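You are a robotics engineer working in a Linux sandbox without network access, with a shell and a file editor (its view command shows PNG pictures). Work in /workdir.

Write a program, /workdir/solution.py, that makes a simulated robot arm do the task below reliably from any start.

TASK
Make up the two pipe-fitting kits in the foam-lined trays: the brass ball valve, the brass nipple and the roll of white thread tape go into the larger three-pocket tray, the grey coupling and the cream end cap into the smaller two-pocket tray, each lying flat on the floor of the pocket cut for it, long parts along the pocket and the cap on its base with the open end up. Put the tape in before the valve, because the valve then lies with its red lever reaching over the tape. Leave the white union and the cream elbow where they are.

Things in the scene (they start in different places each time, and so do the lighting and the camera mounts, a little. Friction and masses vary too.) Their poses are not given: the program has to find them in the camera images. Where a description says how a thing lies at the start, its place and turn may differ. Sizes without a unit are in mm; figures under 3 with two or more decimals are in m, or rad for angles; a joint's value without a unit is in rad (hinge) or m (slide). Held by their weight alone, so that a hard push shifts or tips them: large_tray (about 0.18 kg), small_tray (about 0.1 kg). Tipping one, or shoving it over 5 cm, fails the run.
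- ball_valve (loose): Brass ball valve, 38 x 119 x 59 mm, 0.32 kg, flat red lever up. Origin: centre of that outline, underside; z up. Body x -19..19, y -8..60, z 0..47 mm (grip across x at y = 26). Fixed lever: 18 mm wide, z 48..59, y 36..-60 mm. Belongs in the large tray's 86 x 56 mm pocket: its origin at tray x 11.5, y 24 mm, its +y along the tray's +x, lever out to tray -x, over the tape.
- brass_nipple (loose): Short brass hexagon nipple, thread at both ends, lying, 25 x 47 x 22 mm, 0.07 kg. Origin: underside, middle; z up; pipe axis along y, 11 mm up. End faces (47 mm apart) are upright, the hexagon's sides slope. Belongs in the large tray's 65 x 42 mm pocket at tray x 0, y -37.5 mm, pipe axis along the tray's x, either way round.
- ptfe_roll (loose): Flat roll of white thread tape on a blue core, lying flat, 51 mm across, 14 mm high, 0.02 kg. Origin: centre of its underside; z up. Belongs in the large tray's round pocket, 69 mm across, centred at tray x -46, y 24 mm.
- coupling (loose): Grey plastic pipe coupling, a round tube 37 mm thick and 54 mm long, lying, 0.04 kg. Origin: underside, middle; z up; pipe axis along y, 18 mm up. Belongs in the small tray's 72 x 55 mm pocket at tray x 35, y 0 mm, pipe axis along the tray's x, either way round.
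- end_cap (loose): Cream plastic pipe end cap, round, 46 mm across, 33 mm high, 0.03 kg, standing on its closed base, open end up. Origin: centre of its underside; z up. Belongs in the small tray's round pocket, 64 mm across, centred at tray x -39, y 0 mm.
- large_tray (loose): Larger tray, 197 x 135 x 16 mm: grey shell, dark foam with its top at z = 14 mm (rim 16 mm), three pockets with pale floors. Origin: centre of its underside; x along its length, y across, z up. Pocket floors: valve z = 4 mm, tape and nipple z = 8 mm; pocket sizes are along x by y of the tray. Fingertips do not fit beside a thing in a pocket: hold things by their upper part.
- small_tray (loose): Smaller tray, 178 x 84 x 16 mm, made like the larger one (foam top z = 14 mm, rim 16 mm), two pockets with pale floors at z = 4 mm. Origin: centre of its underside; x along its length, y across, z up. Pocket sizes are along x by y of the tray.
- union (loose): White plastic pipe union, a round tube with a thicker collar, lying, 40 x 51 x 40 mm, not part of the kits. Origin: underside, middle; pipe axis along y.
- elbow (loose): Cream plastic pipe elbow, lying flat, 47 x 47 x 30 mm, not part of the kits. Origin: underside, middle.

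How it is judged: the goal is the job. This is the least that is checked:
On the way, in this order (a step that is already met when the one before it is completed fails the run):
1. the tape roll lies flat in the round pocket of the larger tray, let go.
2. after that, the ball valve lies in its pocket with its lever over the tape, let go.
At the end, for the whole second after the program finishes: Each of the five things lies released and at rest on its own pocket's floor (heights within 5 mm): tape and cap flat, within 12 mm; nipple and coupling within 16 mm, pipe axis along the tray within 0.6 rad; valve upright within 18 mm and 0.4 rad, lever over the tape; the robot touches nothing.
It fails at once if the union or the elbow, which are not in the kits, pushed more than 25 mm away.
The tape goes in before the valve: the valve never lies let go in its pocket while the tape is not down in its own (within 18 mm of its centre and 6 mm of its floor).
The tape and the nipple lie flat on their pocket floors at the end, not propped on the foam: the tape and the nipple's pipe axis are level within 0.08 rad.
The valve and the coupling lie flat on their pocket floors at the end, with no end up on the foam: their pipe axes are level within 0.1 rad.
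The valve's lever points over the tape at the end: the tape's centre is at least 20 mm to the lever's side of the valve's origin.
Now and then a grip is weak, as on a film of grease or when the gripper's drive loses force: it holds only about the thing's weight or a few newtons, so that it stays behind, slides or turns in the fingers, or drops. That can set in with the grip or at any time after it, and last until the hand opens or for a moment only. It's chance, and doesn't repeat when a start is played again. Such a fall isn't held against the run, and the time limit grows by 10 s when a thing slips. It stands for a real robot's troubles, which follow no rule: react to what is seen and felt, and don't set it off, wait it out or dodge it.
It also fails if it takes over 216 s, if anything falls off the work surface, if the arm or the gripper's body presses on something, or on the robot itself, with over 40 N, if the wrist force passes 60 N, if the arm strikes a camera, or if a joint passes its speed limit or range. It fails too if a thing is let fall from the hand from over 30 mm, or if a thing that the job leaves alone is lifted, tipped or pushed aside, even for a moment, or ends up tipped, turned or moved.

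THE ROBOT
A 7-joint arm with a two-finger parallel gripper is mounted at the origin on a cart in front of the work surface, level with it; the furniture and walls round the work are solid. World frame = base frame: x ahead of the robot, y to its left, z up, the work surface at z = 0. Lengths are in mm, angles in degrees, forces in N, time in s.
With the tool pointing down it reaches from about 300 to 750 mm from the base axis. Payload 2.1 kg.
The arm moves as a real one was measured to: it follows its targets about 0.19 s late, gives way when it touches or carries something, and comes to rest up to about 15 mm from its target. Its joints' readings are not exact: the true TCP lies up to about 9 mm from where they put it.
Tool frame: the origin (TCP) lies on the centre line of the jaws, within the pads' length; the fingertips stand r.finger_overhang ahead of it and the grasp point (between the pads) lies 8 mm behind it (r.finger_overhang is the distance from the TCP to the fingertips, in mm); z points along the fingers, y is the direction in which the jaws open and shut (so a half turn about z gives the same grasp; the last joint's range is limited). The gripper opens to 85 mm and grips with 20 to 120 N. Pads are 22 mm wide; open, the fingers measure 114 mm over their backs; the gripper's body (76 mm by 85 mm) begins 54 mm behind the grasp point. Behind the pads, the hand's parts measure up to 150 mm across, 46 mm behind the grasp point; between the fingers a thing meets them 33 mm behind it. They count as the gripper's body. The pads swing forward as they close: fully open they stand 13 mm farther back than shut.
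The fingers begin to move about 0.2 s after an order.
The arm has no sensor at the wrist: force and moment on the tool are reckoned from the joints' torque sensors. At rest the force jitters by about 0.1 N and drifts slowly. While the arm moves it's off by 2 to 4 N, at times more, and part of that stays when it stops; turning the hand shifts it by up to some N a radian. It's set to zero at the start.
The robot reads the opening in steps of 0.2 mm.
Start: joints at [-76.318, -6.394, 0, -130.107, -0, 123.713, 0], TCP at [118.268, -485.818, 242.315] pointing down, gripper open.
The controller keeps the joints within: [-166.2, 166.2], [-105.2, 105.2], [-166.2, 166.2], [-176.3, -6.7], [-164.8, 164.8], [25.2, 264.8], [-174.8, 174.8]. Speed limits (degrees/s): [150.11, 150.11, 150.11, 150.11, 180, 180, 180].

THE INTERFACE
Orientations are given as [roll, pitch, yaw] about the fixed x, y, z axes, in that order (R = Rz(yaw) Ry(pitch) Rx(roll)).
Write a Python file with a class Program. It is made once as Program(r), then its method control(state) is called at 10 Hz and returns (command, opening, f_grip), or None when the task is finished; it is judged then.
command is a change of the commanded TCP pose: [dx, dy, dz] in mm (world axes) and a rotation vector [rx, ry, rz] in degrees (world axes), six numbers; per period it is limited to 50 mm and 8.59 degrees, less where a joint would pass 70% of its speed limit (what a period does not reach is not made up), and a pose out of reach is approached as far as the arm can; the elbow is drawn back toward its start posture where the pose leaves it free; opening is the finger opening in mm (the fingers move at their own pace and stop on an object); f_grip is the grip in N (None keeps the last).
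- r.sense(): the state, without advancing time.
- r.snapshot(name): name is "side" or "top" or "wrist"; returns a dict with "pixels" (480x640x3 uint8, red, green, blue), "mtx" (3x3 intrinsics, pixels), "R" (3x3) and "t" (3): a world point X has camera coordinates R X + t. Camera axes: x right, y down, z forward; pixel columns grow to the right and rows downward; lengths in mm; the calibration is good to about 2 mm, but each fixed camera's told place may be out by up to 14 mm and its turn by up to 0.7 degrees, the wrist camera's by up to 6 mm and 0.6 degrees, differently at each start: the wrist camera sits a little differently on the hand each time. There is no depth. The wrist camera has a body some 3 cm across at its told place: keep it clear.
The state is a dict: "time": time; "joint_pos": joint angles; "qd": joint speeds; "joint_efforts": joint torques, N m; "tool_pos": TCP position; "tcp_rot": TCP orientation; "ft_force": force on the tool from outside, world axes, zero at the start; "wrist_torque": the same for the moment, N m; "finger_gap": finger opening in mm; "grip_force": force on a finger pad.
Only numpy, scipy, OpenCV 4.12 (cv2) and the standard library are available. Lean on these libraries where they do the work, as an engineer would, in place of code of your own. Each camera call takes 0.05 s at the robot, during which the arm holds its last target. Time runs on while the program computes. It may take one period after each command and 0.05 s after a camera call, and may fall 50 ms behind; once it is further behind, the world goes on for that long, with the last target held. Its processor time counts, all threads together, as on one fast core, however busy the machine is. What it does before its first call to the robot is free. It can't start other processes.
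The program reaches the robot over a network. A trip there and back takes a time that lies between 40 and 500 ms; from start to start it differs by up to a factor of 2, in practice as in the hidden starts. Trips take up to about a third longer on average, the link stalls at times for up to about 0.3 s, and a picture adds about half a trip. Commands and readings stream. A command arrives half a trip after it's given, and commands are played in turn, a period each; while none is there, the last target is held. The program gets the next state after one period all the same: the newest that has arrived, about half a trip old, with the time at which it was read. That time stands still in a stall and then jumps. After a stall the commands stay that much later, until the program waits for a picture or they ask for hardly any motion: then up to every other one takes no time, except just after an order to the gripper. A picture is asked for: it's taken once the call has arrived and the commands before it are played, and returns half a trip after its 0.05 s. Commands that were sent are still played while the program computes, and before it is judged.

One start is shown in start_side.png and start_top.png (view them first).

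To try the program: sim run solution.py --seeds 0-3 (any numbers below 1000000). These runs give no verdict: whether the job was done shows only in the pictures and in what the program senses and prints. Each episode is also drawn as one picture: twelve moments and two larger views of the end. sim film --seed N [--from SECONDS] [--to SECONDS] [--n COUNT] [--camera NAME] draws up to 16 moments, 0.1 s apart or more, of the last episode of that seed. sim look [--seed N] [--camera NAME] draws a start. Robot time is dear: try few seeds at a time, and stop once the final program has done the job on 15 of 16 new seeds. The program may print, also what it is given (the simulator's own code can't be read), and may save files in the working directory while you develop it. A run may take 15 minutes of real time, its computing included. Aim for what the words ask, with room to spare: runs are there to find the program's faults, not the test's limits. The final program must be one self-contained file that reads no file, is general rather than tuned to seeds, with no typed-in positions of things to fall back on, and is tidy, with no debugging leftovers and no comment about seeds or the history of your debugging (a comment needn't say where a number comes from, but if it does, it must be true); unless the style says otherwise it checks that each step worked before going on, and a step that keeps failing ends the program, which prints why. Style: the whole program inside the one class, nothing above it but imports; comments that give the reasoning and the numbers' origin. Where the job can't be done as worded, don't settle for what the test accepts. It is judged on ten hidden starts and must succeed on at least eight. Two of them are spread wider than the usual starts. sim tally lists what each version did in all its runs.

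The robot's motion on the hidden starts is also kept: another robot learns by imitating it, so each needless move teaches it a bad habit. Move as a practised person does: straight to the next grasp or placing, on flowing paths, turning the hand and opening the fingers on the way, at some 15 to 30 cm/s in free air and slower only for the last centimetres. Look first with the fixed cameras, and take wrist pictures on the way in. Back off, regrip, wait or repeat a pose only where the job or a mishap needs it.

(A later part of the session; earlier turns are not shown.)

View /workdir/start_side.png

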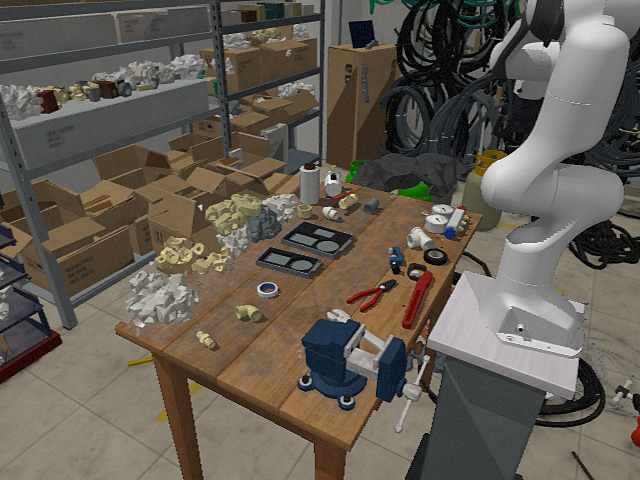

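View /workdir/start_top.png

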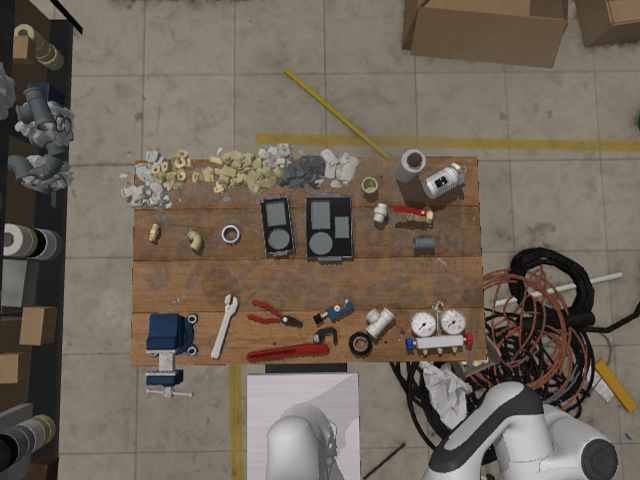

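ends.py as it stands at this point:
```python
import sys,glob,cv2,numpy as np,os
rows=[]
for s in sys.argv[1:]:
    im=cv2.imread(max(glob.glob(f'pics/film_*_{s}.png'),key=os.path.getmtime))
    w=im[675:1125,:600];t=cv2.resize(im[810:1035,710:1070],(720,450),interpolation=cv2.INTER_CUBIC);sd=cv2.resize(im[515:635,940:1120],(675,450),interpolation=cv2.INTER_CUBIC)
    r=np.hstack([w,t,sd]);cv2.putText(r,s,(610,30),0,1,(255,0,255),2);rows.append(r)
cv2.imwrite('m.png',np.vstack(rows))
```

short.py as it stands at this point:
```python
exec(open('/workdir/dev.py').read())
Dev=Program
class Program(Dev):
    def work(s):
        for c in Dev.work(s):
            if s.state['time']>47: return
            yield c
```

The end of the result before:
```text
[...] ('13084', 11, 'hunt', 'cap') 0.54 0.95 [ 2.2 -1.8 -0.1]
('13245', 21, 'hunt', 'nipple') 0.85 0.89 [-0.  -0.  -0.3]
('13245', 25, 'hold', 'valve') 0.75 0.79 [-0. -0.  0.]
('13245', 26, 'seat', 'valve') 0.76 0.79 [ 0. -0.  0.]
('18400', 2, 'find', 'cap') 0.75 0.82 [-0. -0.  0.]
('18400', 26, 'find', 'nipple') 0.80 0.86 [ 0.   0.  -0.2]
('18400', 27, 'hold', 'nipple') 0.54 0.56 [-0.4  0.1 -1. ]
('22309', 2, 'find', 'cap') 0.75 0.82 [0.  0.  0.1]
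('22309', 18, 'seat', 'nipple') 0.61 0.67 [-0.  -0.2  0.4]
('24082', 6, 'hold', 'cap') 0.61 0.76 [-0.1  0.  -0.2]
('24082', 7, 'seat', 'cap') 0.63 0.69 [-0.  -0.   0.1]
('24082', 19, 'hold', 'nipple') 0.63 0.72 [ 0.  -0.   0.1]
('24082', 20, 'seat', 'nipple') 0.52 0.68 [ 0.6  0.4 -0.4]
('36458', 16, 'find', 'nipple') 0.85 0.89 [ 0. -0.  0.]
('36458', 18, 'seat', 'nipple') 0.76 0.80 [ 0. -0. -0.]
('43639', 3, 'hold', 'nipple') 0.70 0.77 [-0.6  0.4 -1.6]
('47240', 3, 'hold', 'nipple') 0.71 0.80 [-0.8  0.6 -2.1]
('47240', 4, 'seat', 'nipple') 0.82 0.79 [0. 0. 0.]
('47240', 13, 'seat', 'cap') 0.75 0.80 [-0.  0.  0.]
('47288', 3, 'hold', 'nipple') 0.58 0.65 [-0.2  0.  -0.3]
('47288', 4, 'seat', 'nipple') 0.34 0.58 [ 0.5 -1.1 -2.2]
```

```bash
cd /workdir && awk 'length>125' solution.py; md5sum solution.py; sim run solution.py --seeds 300-303 2>&1 | grep -v drawn; python3 ends.py 300 301 302 303
```

View /workdir/m.png

```text
82a12468df6ca2ca8bbf7195e5d3a0cc  solution.py
seed 300: ran (50.24 s, 1.27 s of it while the program computed)
  peaks (forces smoothed over 0.04 s; joint_speed as a share of its limit): {'wrist_N': 6.21, 'joint_speed': 0.41}
  printed:
    Both kits are made up.
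seed 301: ran (71.82 s, 1.84 s of it while the program computed)
  peaks (forces smoothed over 0.04 s; joint_speed as a share of its limit): {'wrist_N': 8.23, 'joint_speed': 0.65}
  printed:
    31.7 s, nipple: the fingers did not get down beside it.
    Both kits are made up.
seed 302: ran (51.81 s, 1.38 s of it while the program computed)
  peaks (forces smoothed over 0.04 s; joint_speed as a share of its limit): {'wrist_N': 14.4, 'joint_speed': 0.46}
  printed:
    Both kits are made up.
seed 303: ran (65.42 s, 2.06 s of it while the program computed)
  peaks (forces smoothed over 0.04 s; joint_speed as a share of its limit): {'wrist_N': 9.46, 'joint_speed': 0.47}
  printed:
    Both kits are made up.
4 run
```

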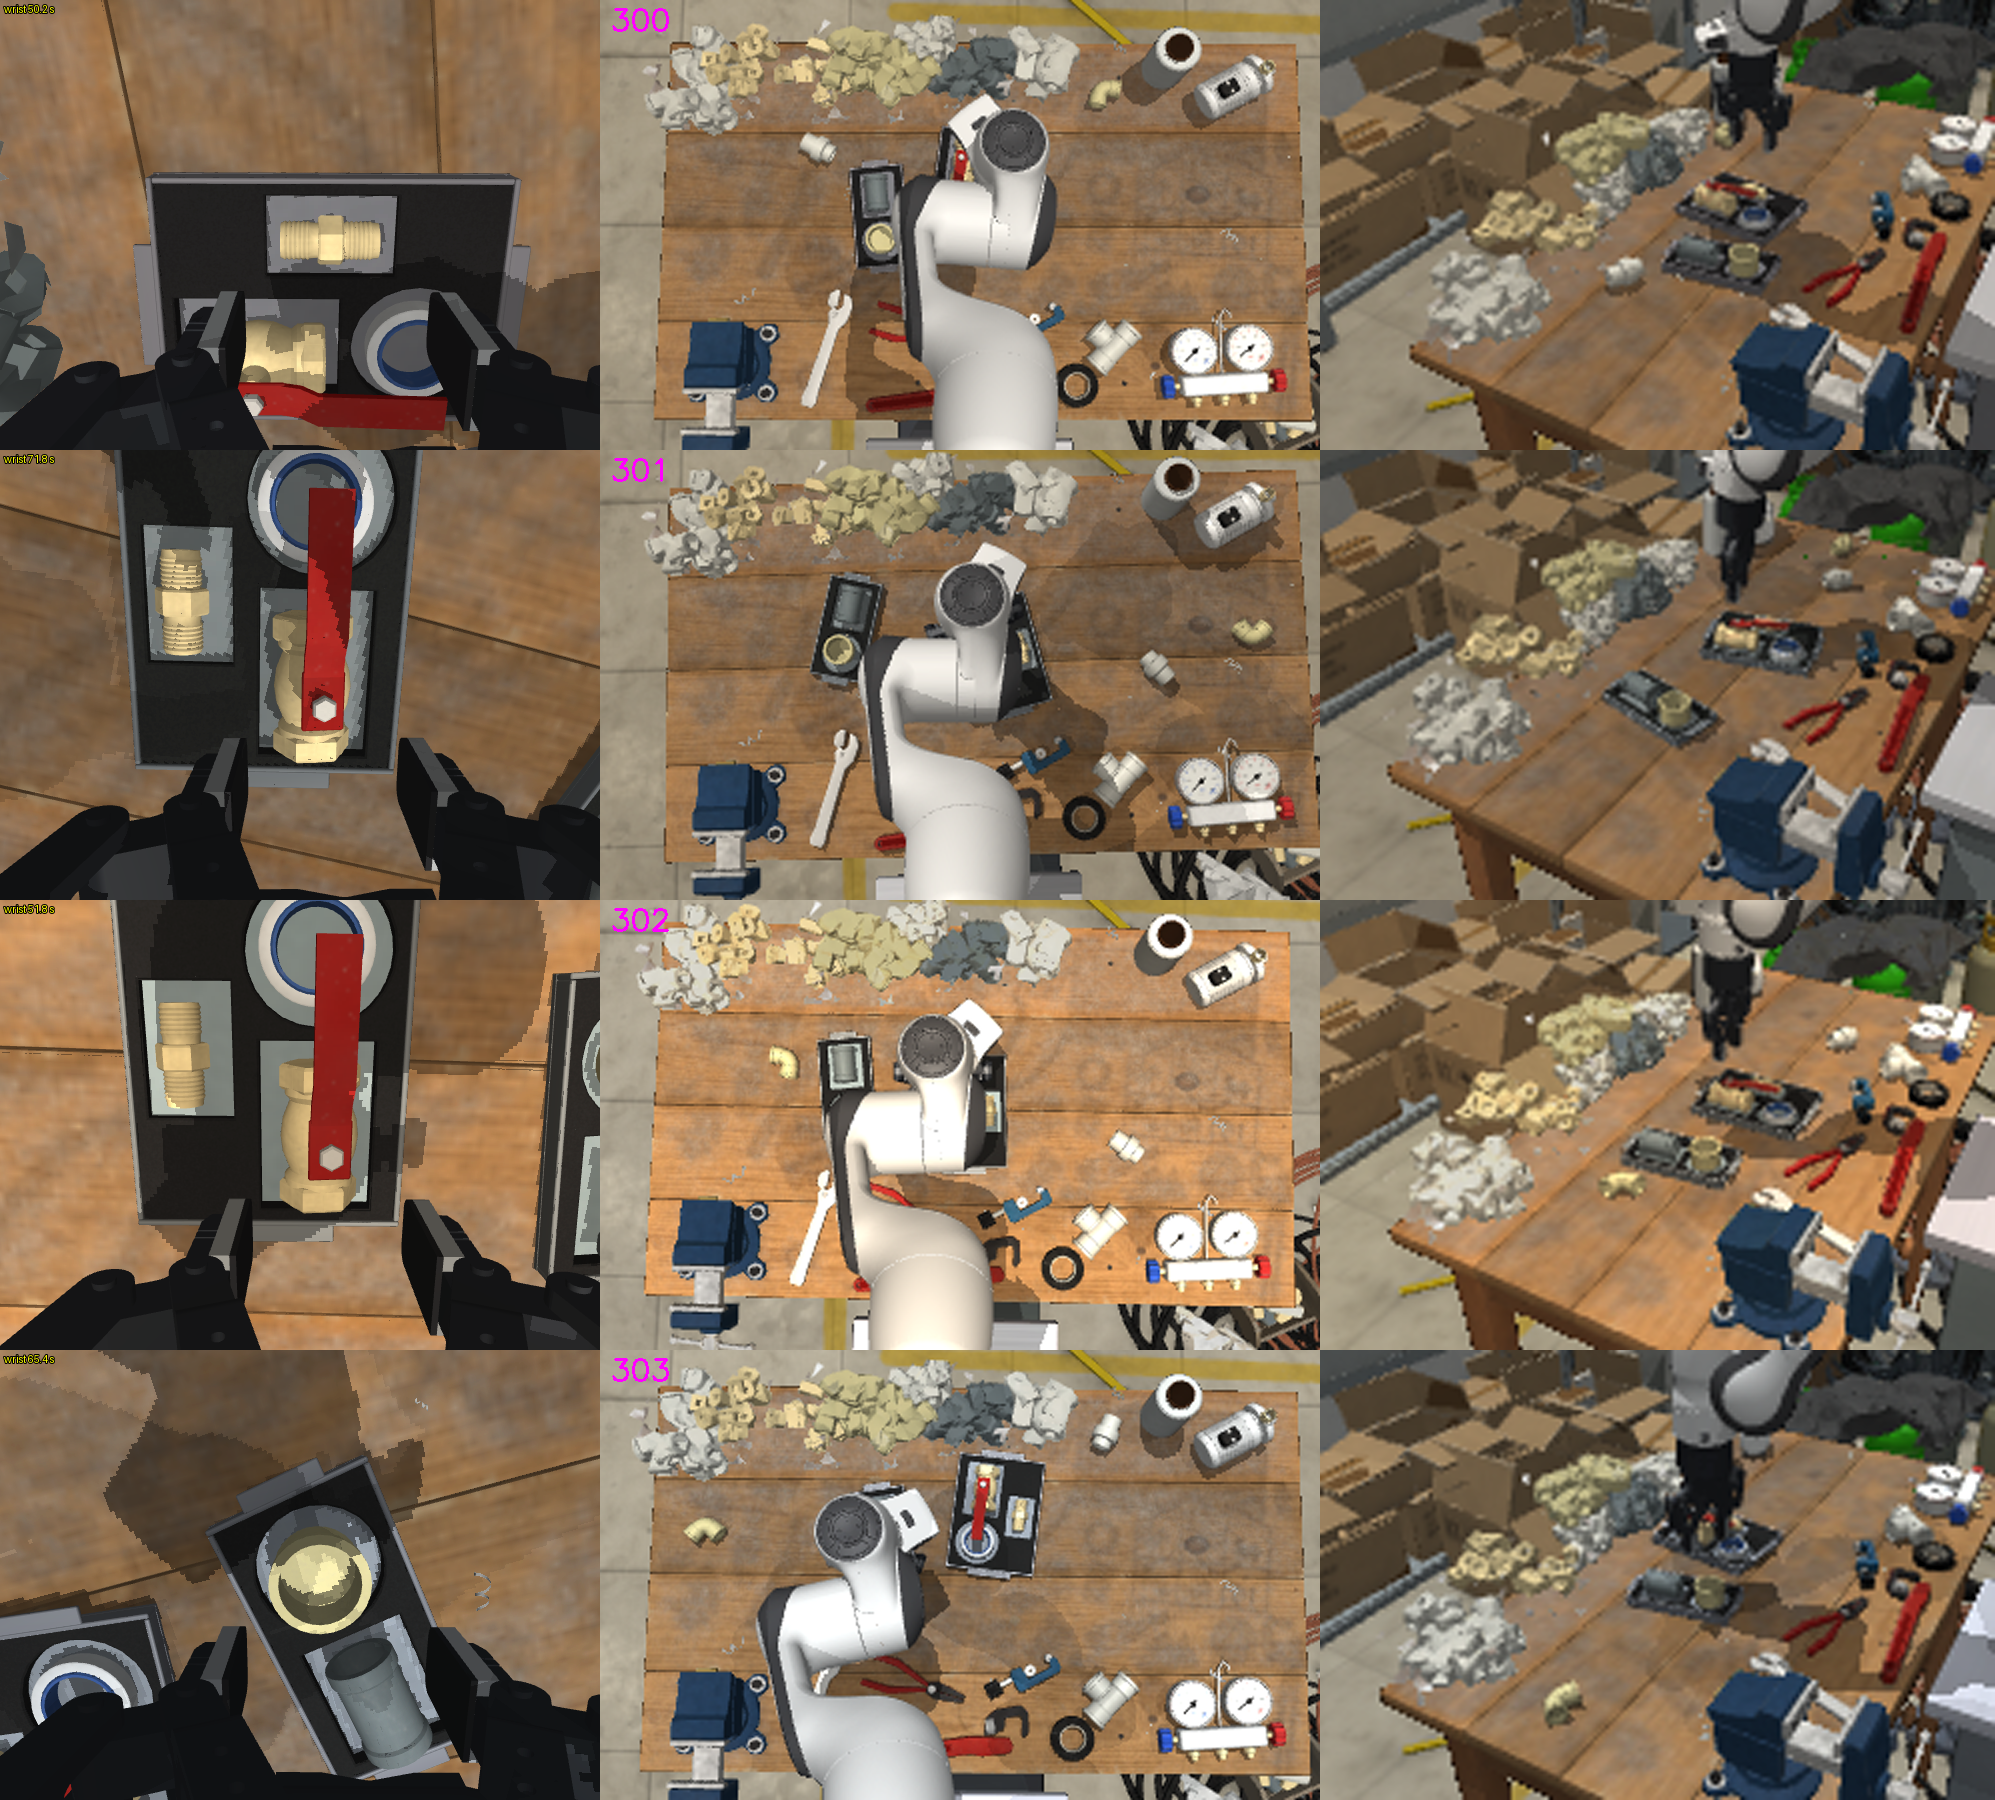

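```bash
cd /workdir && sed -i 's/>47/>41/' short.py && a=$(sim film --seed 303 --from 2 --to 60 --n 16 --camera top | awk '{print $2}'); cp $a m2.png; sim run short.py --seeds 301 2>&1 | tee o.txt | grep -v "hold\|tray"; f=$(grep -o 'd/run.*pkl' o.txt); python3 - $f <<'E'
import pickle,numpy as np,sys
np.set_printoptions(precision=1,suppress=True,linewidth=220,floatmode='fixed')
d=pickle.load(open(sys.argv[1],'rb'))
for st,sent,ref,q,lean,op,held in d['log'][::3]:
  if 20<st['time']<37: print('%.1f'%st['time'],ref[:4],'e',st['tool_pos']-ref[:3],'q',np.array(st['joint_pos']),'dq',q-st['joint_pos'],'F',st['ft_force'])
E
```

View /workdir/m2.png

```text
seed 301: ran (42.68 s, 1.01 s of it while the program computed)
  peaks (forces smoothed over 0.04 s; joint_speed as a share of its limit): {'wrist_N': 14.52, 'joint_speed': 0.65}
  printed:
    [('coupling', -113, -13), ('cap', 0, 0), ('nipple', 3, 102), ('tape', 90, 90), ('valve', 81, 12)] unsure set()
    5.7 #2 find coupling [496.6 381.8  -2. ] d [14.4 15.3 -2.   0.   0.  -1.2] q 0.66
       arrive True 1.9 s [ 0.8 -2.9  1.5] [ 496.6  381.8   19.9 -114.     0. ]
       arrive True 1.7 s [ 0.4 -2.6  1.5] [578.4 185.7  22.9 -12.4   0. ]
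    15.7 #4 seat coupling [578.5 185.    2.2] d [ 0.8 -0.8  1.1 -1.5 -0.2  0.8] q 0.52
    17.7 #5 find cap [607.3 344.9  -2.5] d [ 1.8 -4.2  0.2  0.   0.   0. ] q 0.88
       arrive True 1.6 s [ 0.7 -3.7  1.6] [607.3 344.9  21.1   0.    0. ]
       arrive True 1.6 s [ 0.1 -3.5  1.8] [509.6 203.4  25.    0.    0. ]
    26.3 #7 seat cap [508.1 203.7   3. ] d [  1.9   0.5   1.7  -1.    0.5 103.2] q 0.77
    28.0 #8 find nipple [549.1 290.4  -2.4] d [ 0.2 -2.1  0.2  0.   0.  -1.1] q 0.81
       arrive True 1.7 s [-0.1 -4.3  0.1] [549.1 290.4  13.    1.8   0. ]
    39.9 #9 hunt nipple [551.8 300.4  -2.9] d [-28.2 -19.6  -2.9  -5.5   2.8 115.7] q 0.88
    d/run2250983.pkl
seed 301 drawn, picture: /workdir/pics/film_43_301.png
1 run
20.1 [612.1 354.7  20.4   0.0] e [ -9.5 -19.6   1.4] q [ 26.3  42.6   3.1 -93.4  -2.8 136.2  30.3] dq [ 2.2  3.2 -1.2  5.8  0.9 -2.7  0.9] F [ 2.2 -0.5  0.9]
20.4 [612.1 354.7  20.4   0.0] e [ -4.1 -13.5   2.4] q [ 26.9  43.5   2.8 -91.8  -2.3 135.8  30.3] dq [ 1.8  2.3 -1.1  4.1  0.6 -2.3  0.8] F [ 1.7 -0.5 -1.0]
20.7 [612.1 354.7  20.4   0.0] e [-3.7 -9.9  1.0] q [ 27.3  44.1   2.5 -90.9  -2.0 135.4  30.3] dq [ 1.5  1.7 -1.0  3.2  0.6 -1.9  0.7] F [ 1.6 -1.2  0.1]
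21.0 [612.1 354.7  33.2   0.0] e [ -3.5  -8.8 -11.1] q [ 27.4  44.1   2.5 -90.7  -2.0 135.3  30.3] dq [ 1.5  0.4 -1.1  2.8  0.8 -2.9  0.5] F [ 1.7 -2.0  0.2]
21.3 [607.6 348.3  77.4   0.0] e [  2.1  -2.4 -54.4] q [ 27.5  44.1   2.3 -90.6  -2.0 135.2  30.3] dq [ 1.3 -5.1 -1.1  0.2  1.0 -5.8  0.1] F [ 1.5 -0.5 -0.8]
21.6 [575.0 301.1  79.7   0.0] e [ 33.2  44.3 -47.8] q [ 27.6  43.2   2.3 -90.5  -2.0 133.8  30.2] dq [ -0.8 -12.6  -1.4 -14.0   1.4   1.3  -2.2] F [ 1.4 -1.1 -2.4]
21.9 [529.9 235.8  79.7   0.0] e [ 73.8 100.9  -7.2] q [ 27.7  37.7   1.8 -93.5  -1.4 131.5  29.6] dq [ -3.7 -17.0  -1.7 -27.4   1.4  10.1  -5.6] F [ 2.9 -0.5  0.0]
22.2 [507.5 203.4  79.7   0.0] e [63.6 87.2  3.9] q [  26.3   28.7    0.8 -107.2   -0.8  136.3   27.1] dq [ -4.0 -12.4  -1.2 -20.9   1.0   8.0  -5.4] F [ 2.1  0.7 -0.7]
23.1 [508.2 202.9  72.2   0.0] e [-2.6 -8.3 10.1] q [  21.8   15.2   -0.7 -129.4    0.0  144.9   21.1] dq [0.4 2.1 0.3 1.4 0.2 0.4 0.5] F [ 2.0 -0.2 -0.2]
23.4 [509.6 203.4  43.1   0.0] e [-3.9 -8.8 39.2] q [  21.8   15.2   -0.7 -129.4    0.0  144.9   21.1] dq [0.3 5.9 0.3 1.8 0.2 3.9 0.5] F [ 2.0 -0.4 -0.1]
23.7 [509.6 203.4  25.6   0.0] e [-3.4 -8.6 49.6] q [  21.8   16.1   -0.7 -129.5    0.1  146.0   20.8] dq [0.3 7.4 0.4 2.1 0.1 4.8 0.7] F [ 1.5 -0.7  0.1]
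24.0 [509.6 203.4  25.0   0.0] e [-4.0 -8.9 20.7] q [  21.8   19.8   -0.7 -129.4    0.3  149.5   20.6] dq [ 0.3  3.7  0.4  2.0 -0.0  1.4  0.9] F [ 2.2 -0.1 -0.2]
24.3 [509.6 203.4  25.0   0.0] e [-4.5 -9.3  1.9] q [  21.8   22.4   -0.7 -129.0    0.3  151.5   20.6] dq [ 0.2  1.2  0.5  1.7 -0.1 -0.6  1.0] F [ 1.8 -1.1  0.9]
24.6 [509.6 203.4  25.0   0.0] e [-3.8 -9.0  1.8] q [  21.8   22.4   -0.7 -129.0    0.3  151.6   20.6] dq [ 0.2  1.1  0.5  1.6 -0.1 -0.7  1.0] F [ 1.3 -1.5  0.8]
24.9 [511.4 207.9  24.1   0.0] e [ -5.6 -13.5   2.8] q [  21.8   22.4   -0.7 -129.0    0.3  151.6   20.6] dq [ 0.5  1.6  0.6  2.3 -0.2 -0.9  1.4] F [ 1.3 -1.3  0.8]
25.2 [513.3 212.4  23.2   0.0] e [ -7.5 -18.0   3.7] q [  21.8   22.4   -0.7 -129.0    0.3  151.6   20.6] dq [ 0.8  2.2  0.6  3.1 -0.2 -1.1  1.8] F [ 1.4 -1.3  0.8]
25.5 [513.3 212.4  23.2   0.0] e [ -3.6 -12.5   3.7] q [  22.2   23.0   -0.7 -128.1    0.3  151.5   20.6] dq [ 0.4  1.6  0.6  2.2 -0.2 -1.1  1.8] F [ 1.4 -1.0  2.5]
25.8 [513.3 212.4  25.3   0.0] e [-2.3 -8.0  1.5] q [  22.6   23.3   -0.7 -127.5    0.3  151.4   20.6] dq [-0.0  1.0  0.6  1.6 -0.2 -1.2  1.8] F [ 1.1 -1.0  0.7]
26.6 [513.3 212.4  72.9   0.0] e [ -2.8  -8.1 -48.5] q [  22.6   23.7   -0.7 -127.4    0.3  151.3   20.6] dq [-0.0 -5.4  0.6  1.1 -0.3 -6.8  1.8] F [ 1.4 -0.3 -1.1]
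26.9 [523.4 235.0 102.4   0.8] e [-13.2 -30.8 -75.5] q [  22.6   23.3   -0.7 -127.4    0.3  150.9   20.6] dq [  1.0  -5.9   1.3   5.4  -0.5 -11.4   2.9] F [ 2.1 -0.8 -1.5]
27.2 [544.9 283.5 102.4   2.6] e [-33.6 -78.1 -30.4] q [  22.6   17.7   -0.7 -127.4    0.2  145.3   20.6] dq [ 3.3  5.5  2.3 14.5 -1.1 -9.3  4.9] F [ 1.7 -1.8 -0.1]
27.5 [549.0 292.3 100.6   2.8] e [-24.9 -61.4   5.4] q [  23.9   16.5   -0.1 -122.9   -0.2  140.1   21.8] dq [ 2.7  8.0  1.6 11.9 -0.7 -4.6  4.0] F [ 1.6 -2.5 -0.0]
28.4 [549.1 290.4  71.4   1.8] e [-4.4 -8.7 29.9] q [  26.6   23.0    0.8 -113.5   -0.6  136.9   24.0] dq [ 0.2  4.4  0.4  2.0 -0.2  2.0  2.6] F [ 1.1 -0.8  0.8]
28.7 [549.1 290.4  32.2   1.8] e [-4.9 -9.0 67.6] q [  26.6   23.1    0.8 -113.5   -0.6  136.9   24.7] dq [ 0.3  8.6  0.2  2.2 -0.3  6.1  1.9] F [ 1.3 -0.4  1.7]
29.0 [549.1 290.4  13.6   1.8] e [-4.1 -8.2 59.6] q [  26.6   26.0    0.8 -113.6   -0.6  139.9   25.7] dq [ 0.5  7.9  0.0  2.6 -0.2  5.0  0.9] F [ 1.4 -0.8  0.9]
29.3 [549.1 290.4  13.0   1.8] e [-5.0 -8.2 22.7] q [  26.6   30.1    0.8 -113.6   -0.6  143.9   25.8] dq [ 0.5  3.9 -0.1  2.6 -0.1  1.0  0.8] F [ 2.0 -0.4  0.7]
29.6 [549.1 290.4  13.0   1.8] e [-2.6 -6.7  8.0] q [  26.6   32.0    0.8 -113.0   -0.6  145.6   25.8] dq [ 0.6  1.9 -0.2  2.1 -0.1 -0.7  0.7] F [ 1.8 -1.1  2.3]
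29.9 [549.1 290.4  13.0   1.8] e [-2.5 -6.7  7.7] q [  26.6   32.1    0.8 -113.0   -0.6  145.7   25.8] dq [ 0.7  1.9 -0.2  2.1  0.0 -0.8  0.7] F [ 1.7 -0.7  3.7]
30.2 [550.3 293.7   9.2   1.8] e [ -3.7 -10.0  11.6] q [  26.6   32.1    0.8 -113.0   -0.6  145.7   25.8] dq [ 1.0  2.7 -0.3  2.8  0.0 -0.7  0.9] F [ 1.8 -0.8  3.6]
30.5 [551.6 297.0   5.3   1.8] e [ -4.9 -13.4  15.5] q [  26.6   32.1    0.8 -113.0   -0.6  145.7   25.8] dq [ 1.2  3.5 -0.3  3.5  0.1 -0.7  1.1] F [ 1.7 -0.7  3.6]
30.8 [551.6 297.0   5.3   1.8] e [ -2.2 -11.2  13.0] q [  26.7   32.8    0.8 -112.3   -0.6  145.8   25.9] dq [ 1.2  2.8 -0.4  2.8  0.1 -0.7  0.9] F [ 1.5 -1.3  1.9]
31.1 [551.6 297.0   5.3   1.8] e [ -4.5 -11.9   0.4] q [  26.7   34.2    0.8 -111.9   -0.6  146.3   26.1] dq [ 1.2  1.3 -0.4  2.4  0.2 -1.2  0.7] F [ 2.2 -0.9  0.2]
31.4 [551.6 297.0   7.9   1.8] e [ -3.5 -11.2  -2.0] q [  26.7   34.3    0.8 -111.7   -0.6  146.3   26.1] dq [ 1.2  0.9 -0.4  2.2  0.2 -1.5  0.6] F [ 2.4 -1.0  0.5]
31.7 [551.6 297.0  19.5   1.8] e [  1.9 -16.2  -9.4] q [  26.7   34.0    0.2 -111.6   -0.7  146.1   26.1] dq [ 1.3 -0.1  0.1  1.8  0.4 -2.4  0.6] F [ 0.9 -7.2  7.2]
32.0 [551.6 297.0  19.5   1.8] e [  1.5 -14.7  -7.8] q [  26.8   33.8    0.3 -111.6   -0.7  146.0   25.8] dq [ 1.3  0.0 -0.0  1.7  0.4 -2.3  0.8] F [ 1.8 -1.2 -2.1]
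32.3 [551.6 297.0  19.5   1.8] e [ 0.0 -9.4 -4.1] q [  27.0   33.5    0.5 -111.6   -0.7  145.8   25.8] dq [ 1.0  0.4 -0.3  1.8  0.5 -2.1  0.8] F [ 1.5 -0.3 -0.6]
32.6 [551.6 297.0  19.5   1.8] e [ 0.6 -9.1 -2.8] q [  27.0   33.4    0.5 -111.6   -0.7  145.8   25.8] dq [ 1.0  0.5 -0.3  1.8  0.5 -2.1  0.8] F [ 1.9 -0.9 -0.0]
32.9 [551.6 297.0  31.3   1.8] e [  0.6  -9.1 -14.7] q [  27.0   33.4    0.5 -111.6   -0.7  145.8   25.8] dq [ 1.1 -0.9 -0.3  1.6  0.5 -3.3  0.8] F [ 1.8 -1.2 -0.2]
33.2 [552.7 297.9  95.2   1.8] e [ -0.5 -10.0 -78.6] q [  27.0   33.4    0.5 -111.6   -0.7  145.8   25.8] dq [  1.1  -7.5  -0.3   1.9   0.6 -10.2   0.8] F [ 2.0 -1.2 -0.2]
33.5 [573.8 315.0 125.0   1.8] e [-23.5 -28.3 -93.4] q [  27.0   31.6    0.5 -111.6   -0.7  143.3   25.8] dq [  1.5  -4.3  -0.2   9.3   0.5 -13.7   1.2] F [ 1.8 -0.5 -2.1]
33.8 [580.0 320.0 123.3   1.8] e [-27.0 -32.2 -32.5] q [  27.1   25.6    0.5 -111.0   -0.7  136.7   25.8] dq [ 1.6  3.1 -0.2 10.7  0.5 -7.7  1.4] F [ 1.0 -1.3 -0.6]
34.1 [580.0 320.0  98.4   1.8] e [ -7.6 -14.8  27.3] q [  27.7   25.9    0.5 -104.6   -0.6  131.2   26.2] dq [ 1.0  5.0 -0.3  3.8  0.5  0.5  1.0] F [ 2.9 -0.8 -0.2]
34.4 [580.0 320.0  73.6   1.8] e [ -6.4 -10.7  47.2] q [  27.9   27.1    0.5 -103.4   -0.6  130.7   26.3] dq [ 0.8  6.1 -0.3  2.3  0.5  3.7  0.9] F [ 2.4 -0.1 -0.8]
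34.7 [580.0 320.0  68.0   1.8] e [-5.0 -9.8 31.3] q [  27.9   29.3    0.5 -103.4   -0.6  132.8   26.4] dq [ 0.8  4.5 -0.3  2.3  0.5  2.1  0.8] F [ 2.2 -0.8  0.2]
35.0 [580.0 320.0  62.0   1.8] e [-5.0 -9.6 12.9] q [  27.9   31.7    0.5 -103.4   -0.6  135.1   26.5] dq [ 0.8  2.6 -0.4  2.3  0.5  0.4  0.7] F [ 1.8 -0.0 -0.2]
35.3 [580.0 320.0  56.0   1.8] e [-5.0 -9.5 10.8] q [  27.9   32.5    0.5 -103.4   -0.6  135.9   26.5] dq [ 0.8  2.4 -0.4  2.3  0.5  0.2  0.7] F [ 1.1 -1.6 -0.7]
35.6 [580.0 320.0  50.0   1.8] e [-5.1 -9.3 11.6] q [  27.9   33.1    0.5 -103.4   -0.5  136.5   26.5] dq [ 0.8  2.5 -0.4  2.3  0.4  0.2  0.7] F [ 1.8 -0.2 -0.3]
35.9 [580.0 320.0  44.0   1.8] e [-5.1 -9.2 11.6] q [  27.9   33.7    0.5 -103.4   -0.5  137.1   26.5] dq [ 0.9  2.5 -0.4  2.4  0.4  0.1  0.7] F [ 1.9 -0.7 -0.4]
36.2 [580.0 320.0  38.0   1.8] e [-5.0 -9.1 11.8] q [  27.9   34.3    0.5 -103.4   -0.5  137.7   26.5] dq [ 0.9  2.6 -0.4  2.5  0.4  0.1  0.7] F [ 1.0 -1.3  1.1]
36.5 [580.0 320.0  32.0   1.8] e [-4.8 -9.0 12.1] q [  27.9   34.9    0.5 -103.4   -0.5  138.4   26.5] dq [ 0.9  2.6 -0.4  2.5  0.5 -0.0  0.7] F [ 1.6 -0.5  0.0]
36.8 [580.0 320.0  26.0   1.8] e [-4.9 -9.0 12.3] q [  27.9   35.4    0.5 -103.4   -0.5  139.0   26.5] dq [ 0.9  2.7 -0.5  2.6  0.5 -0.1  0.7] F [ 0.7 -0.8 -0.3]
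```

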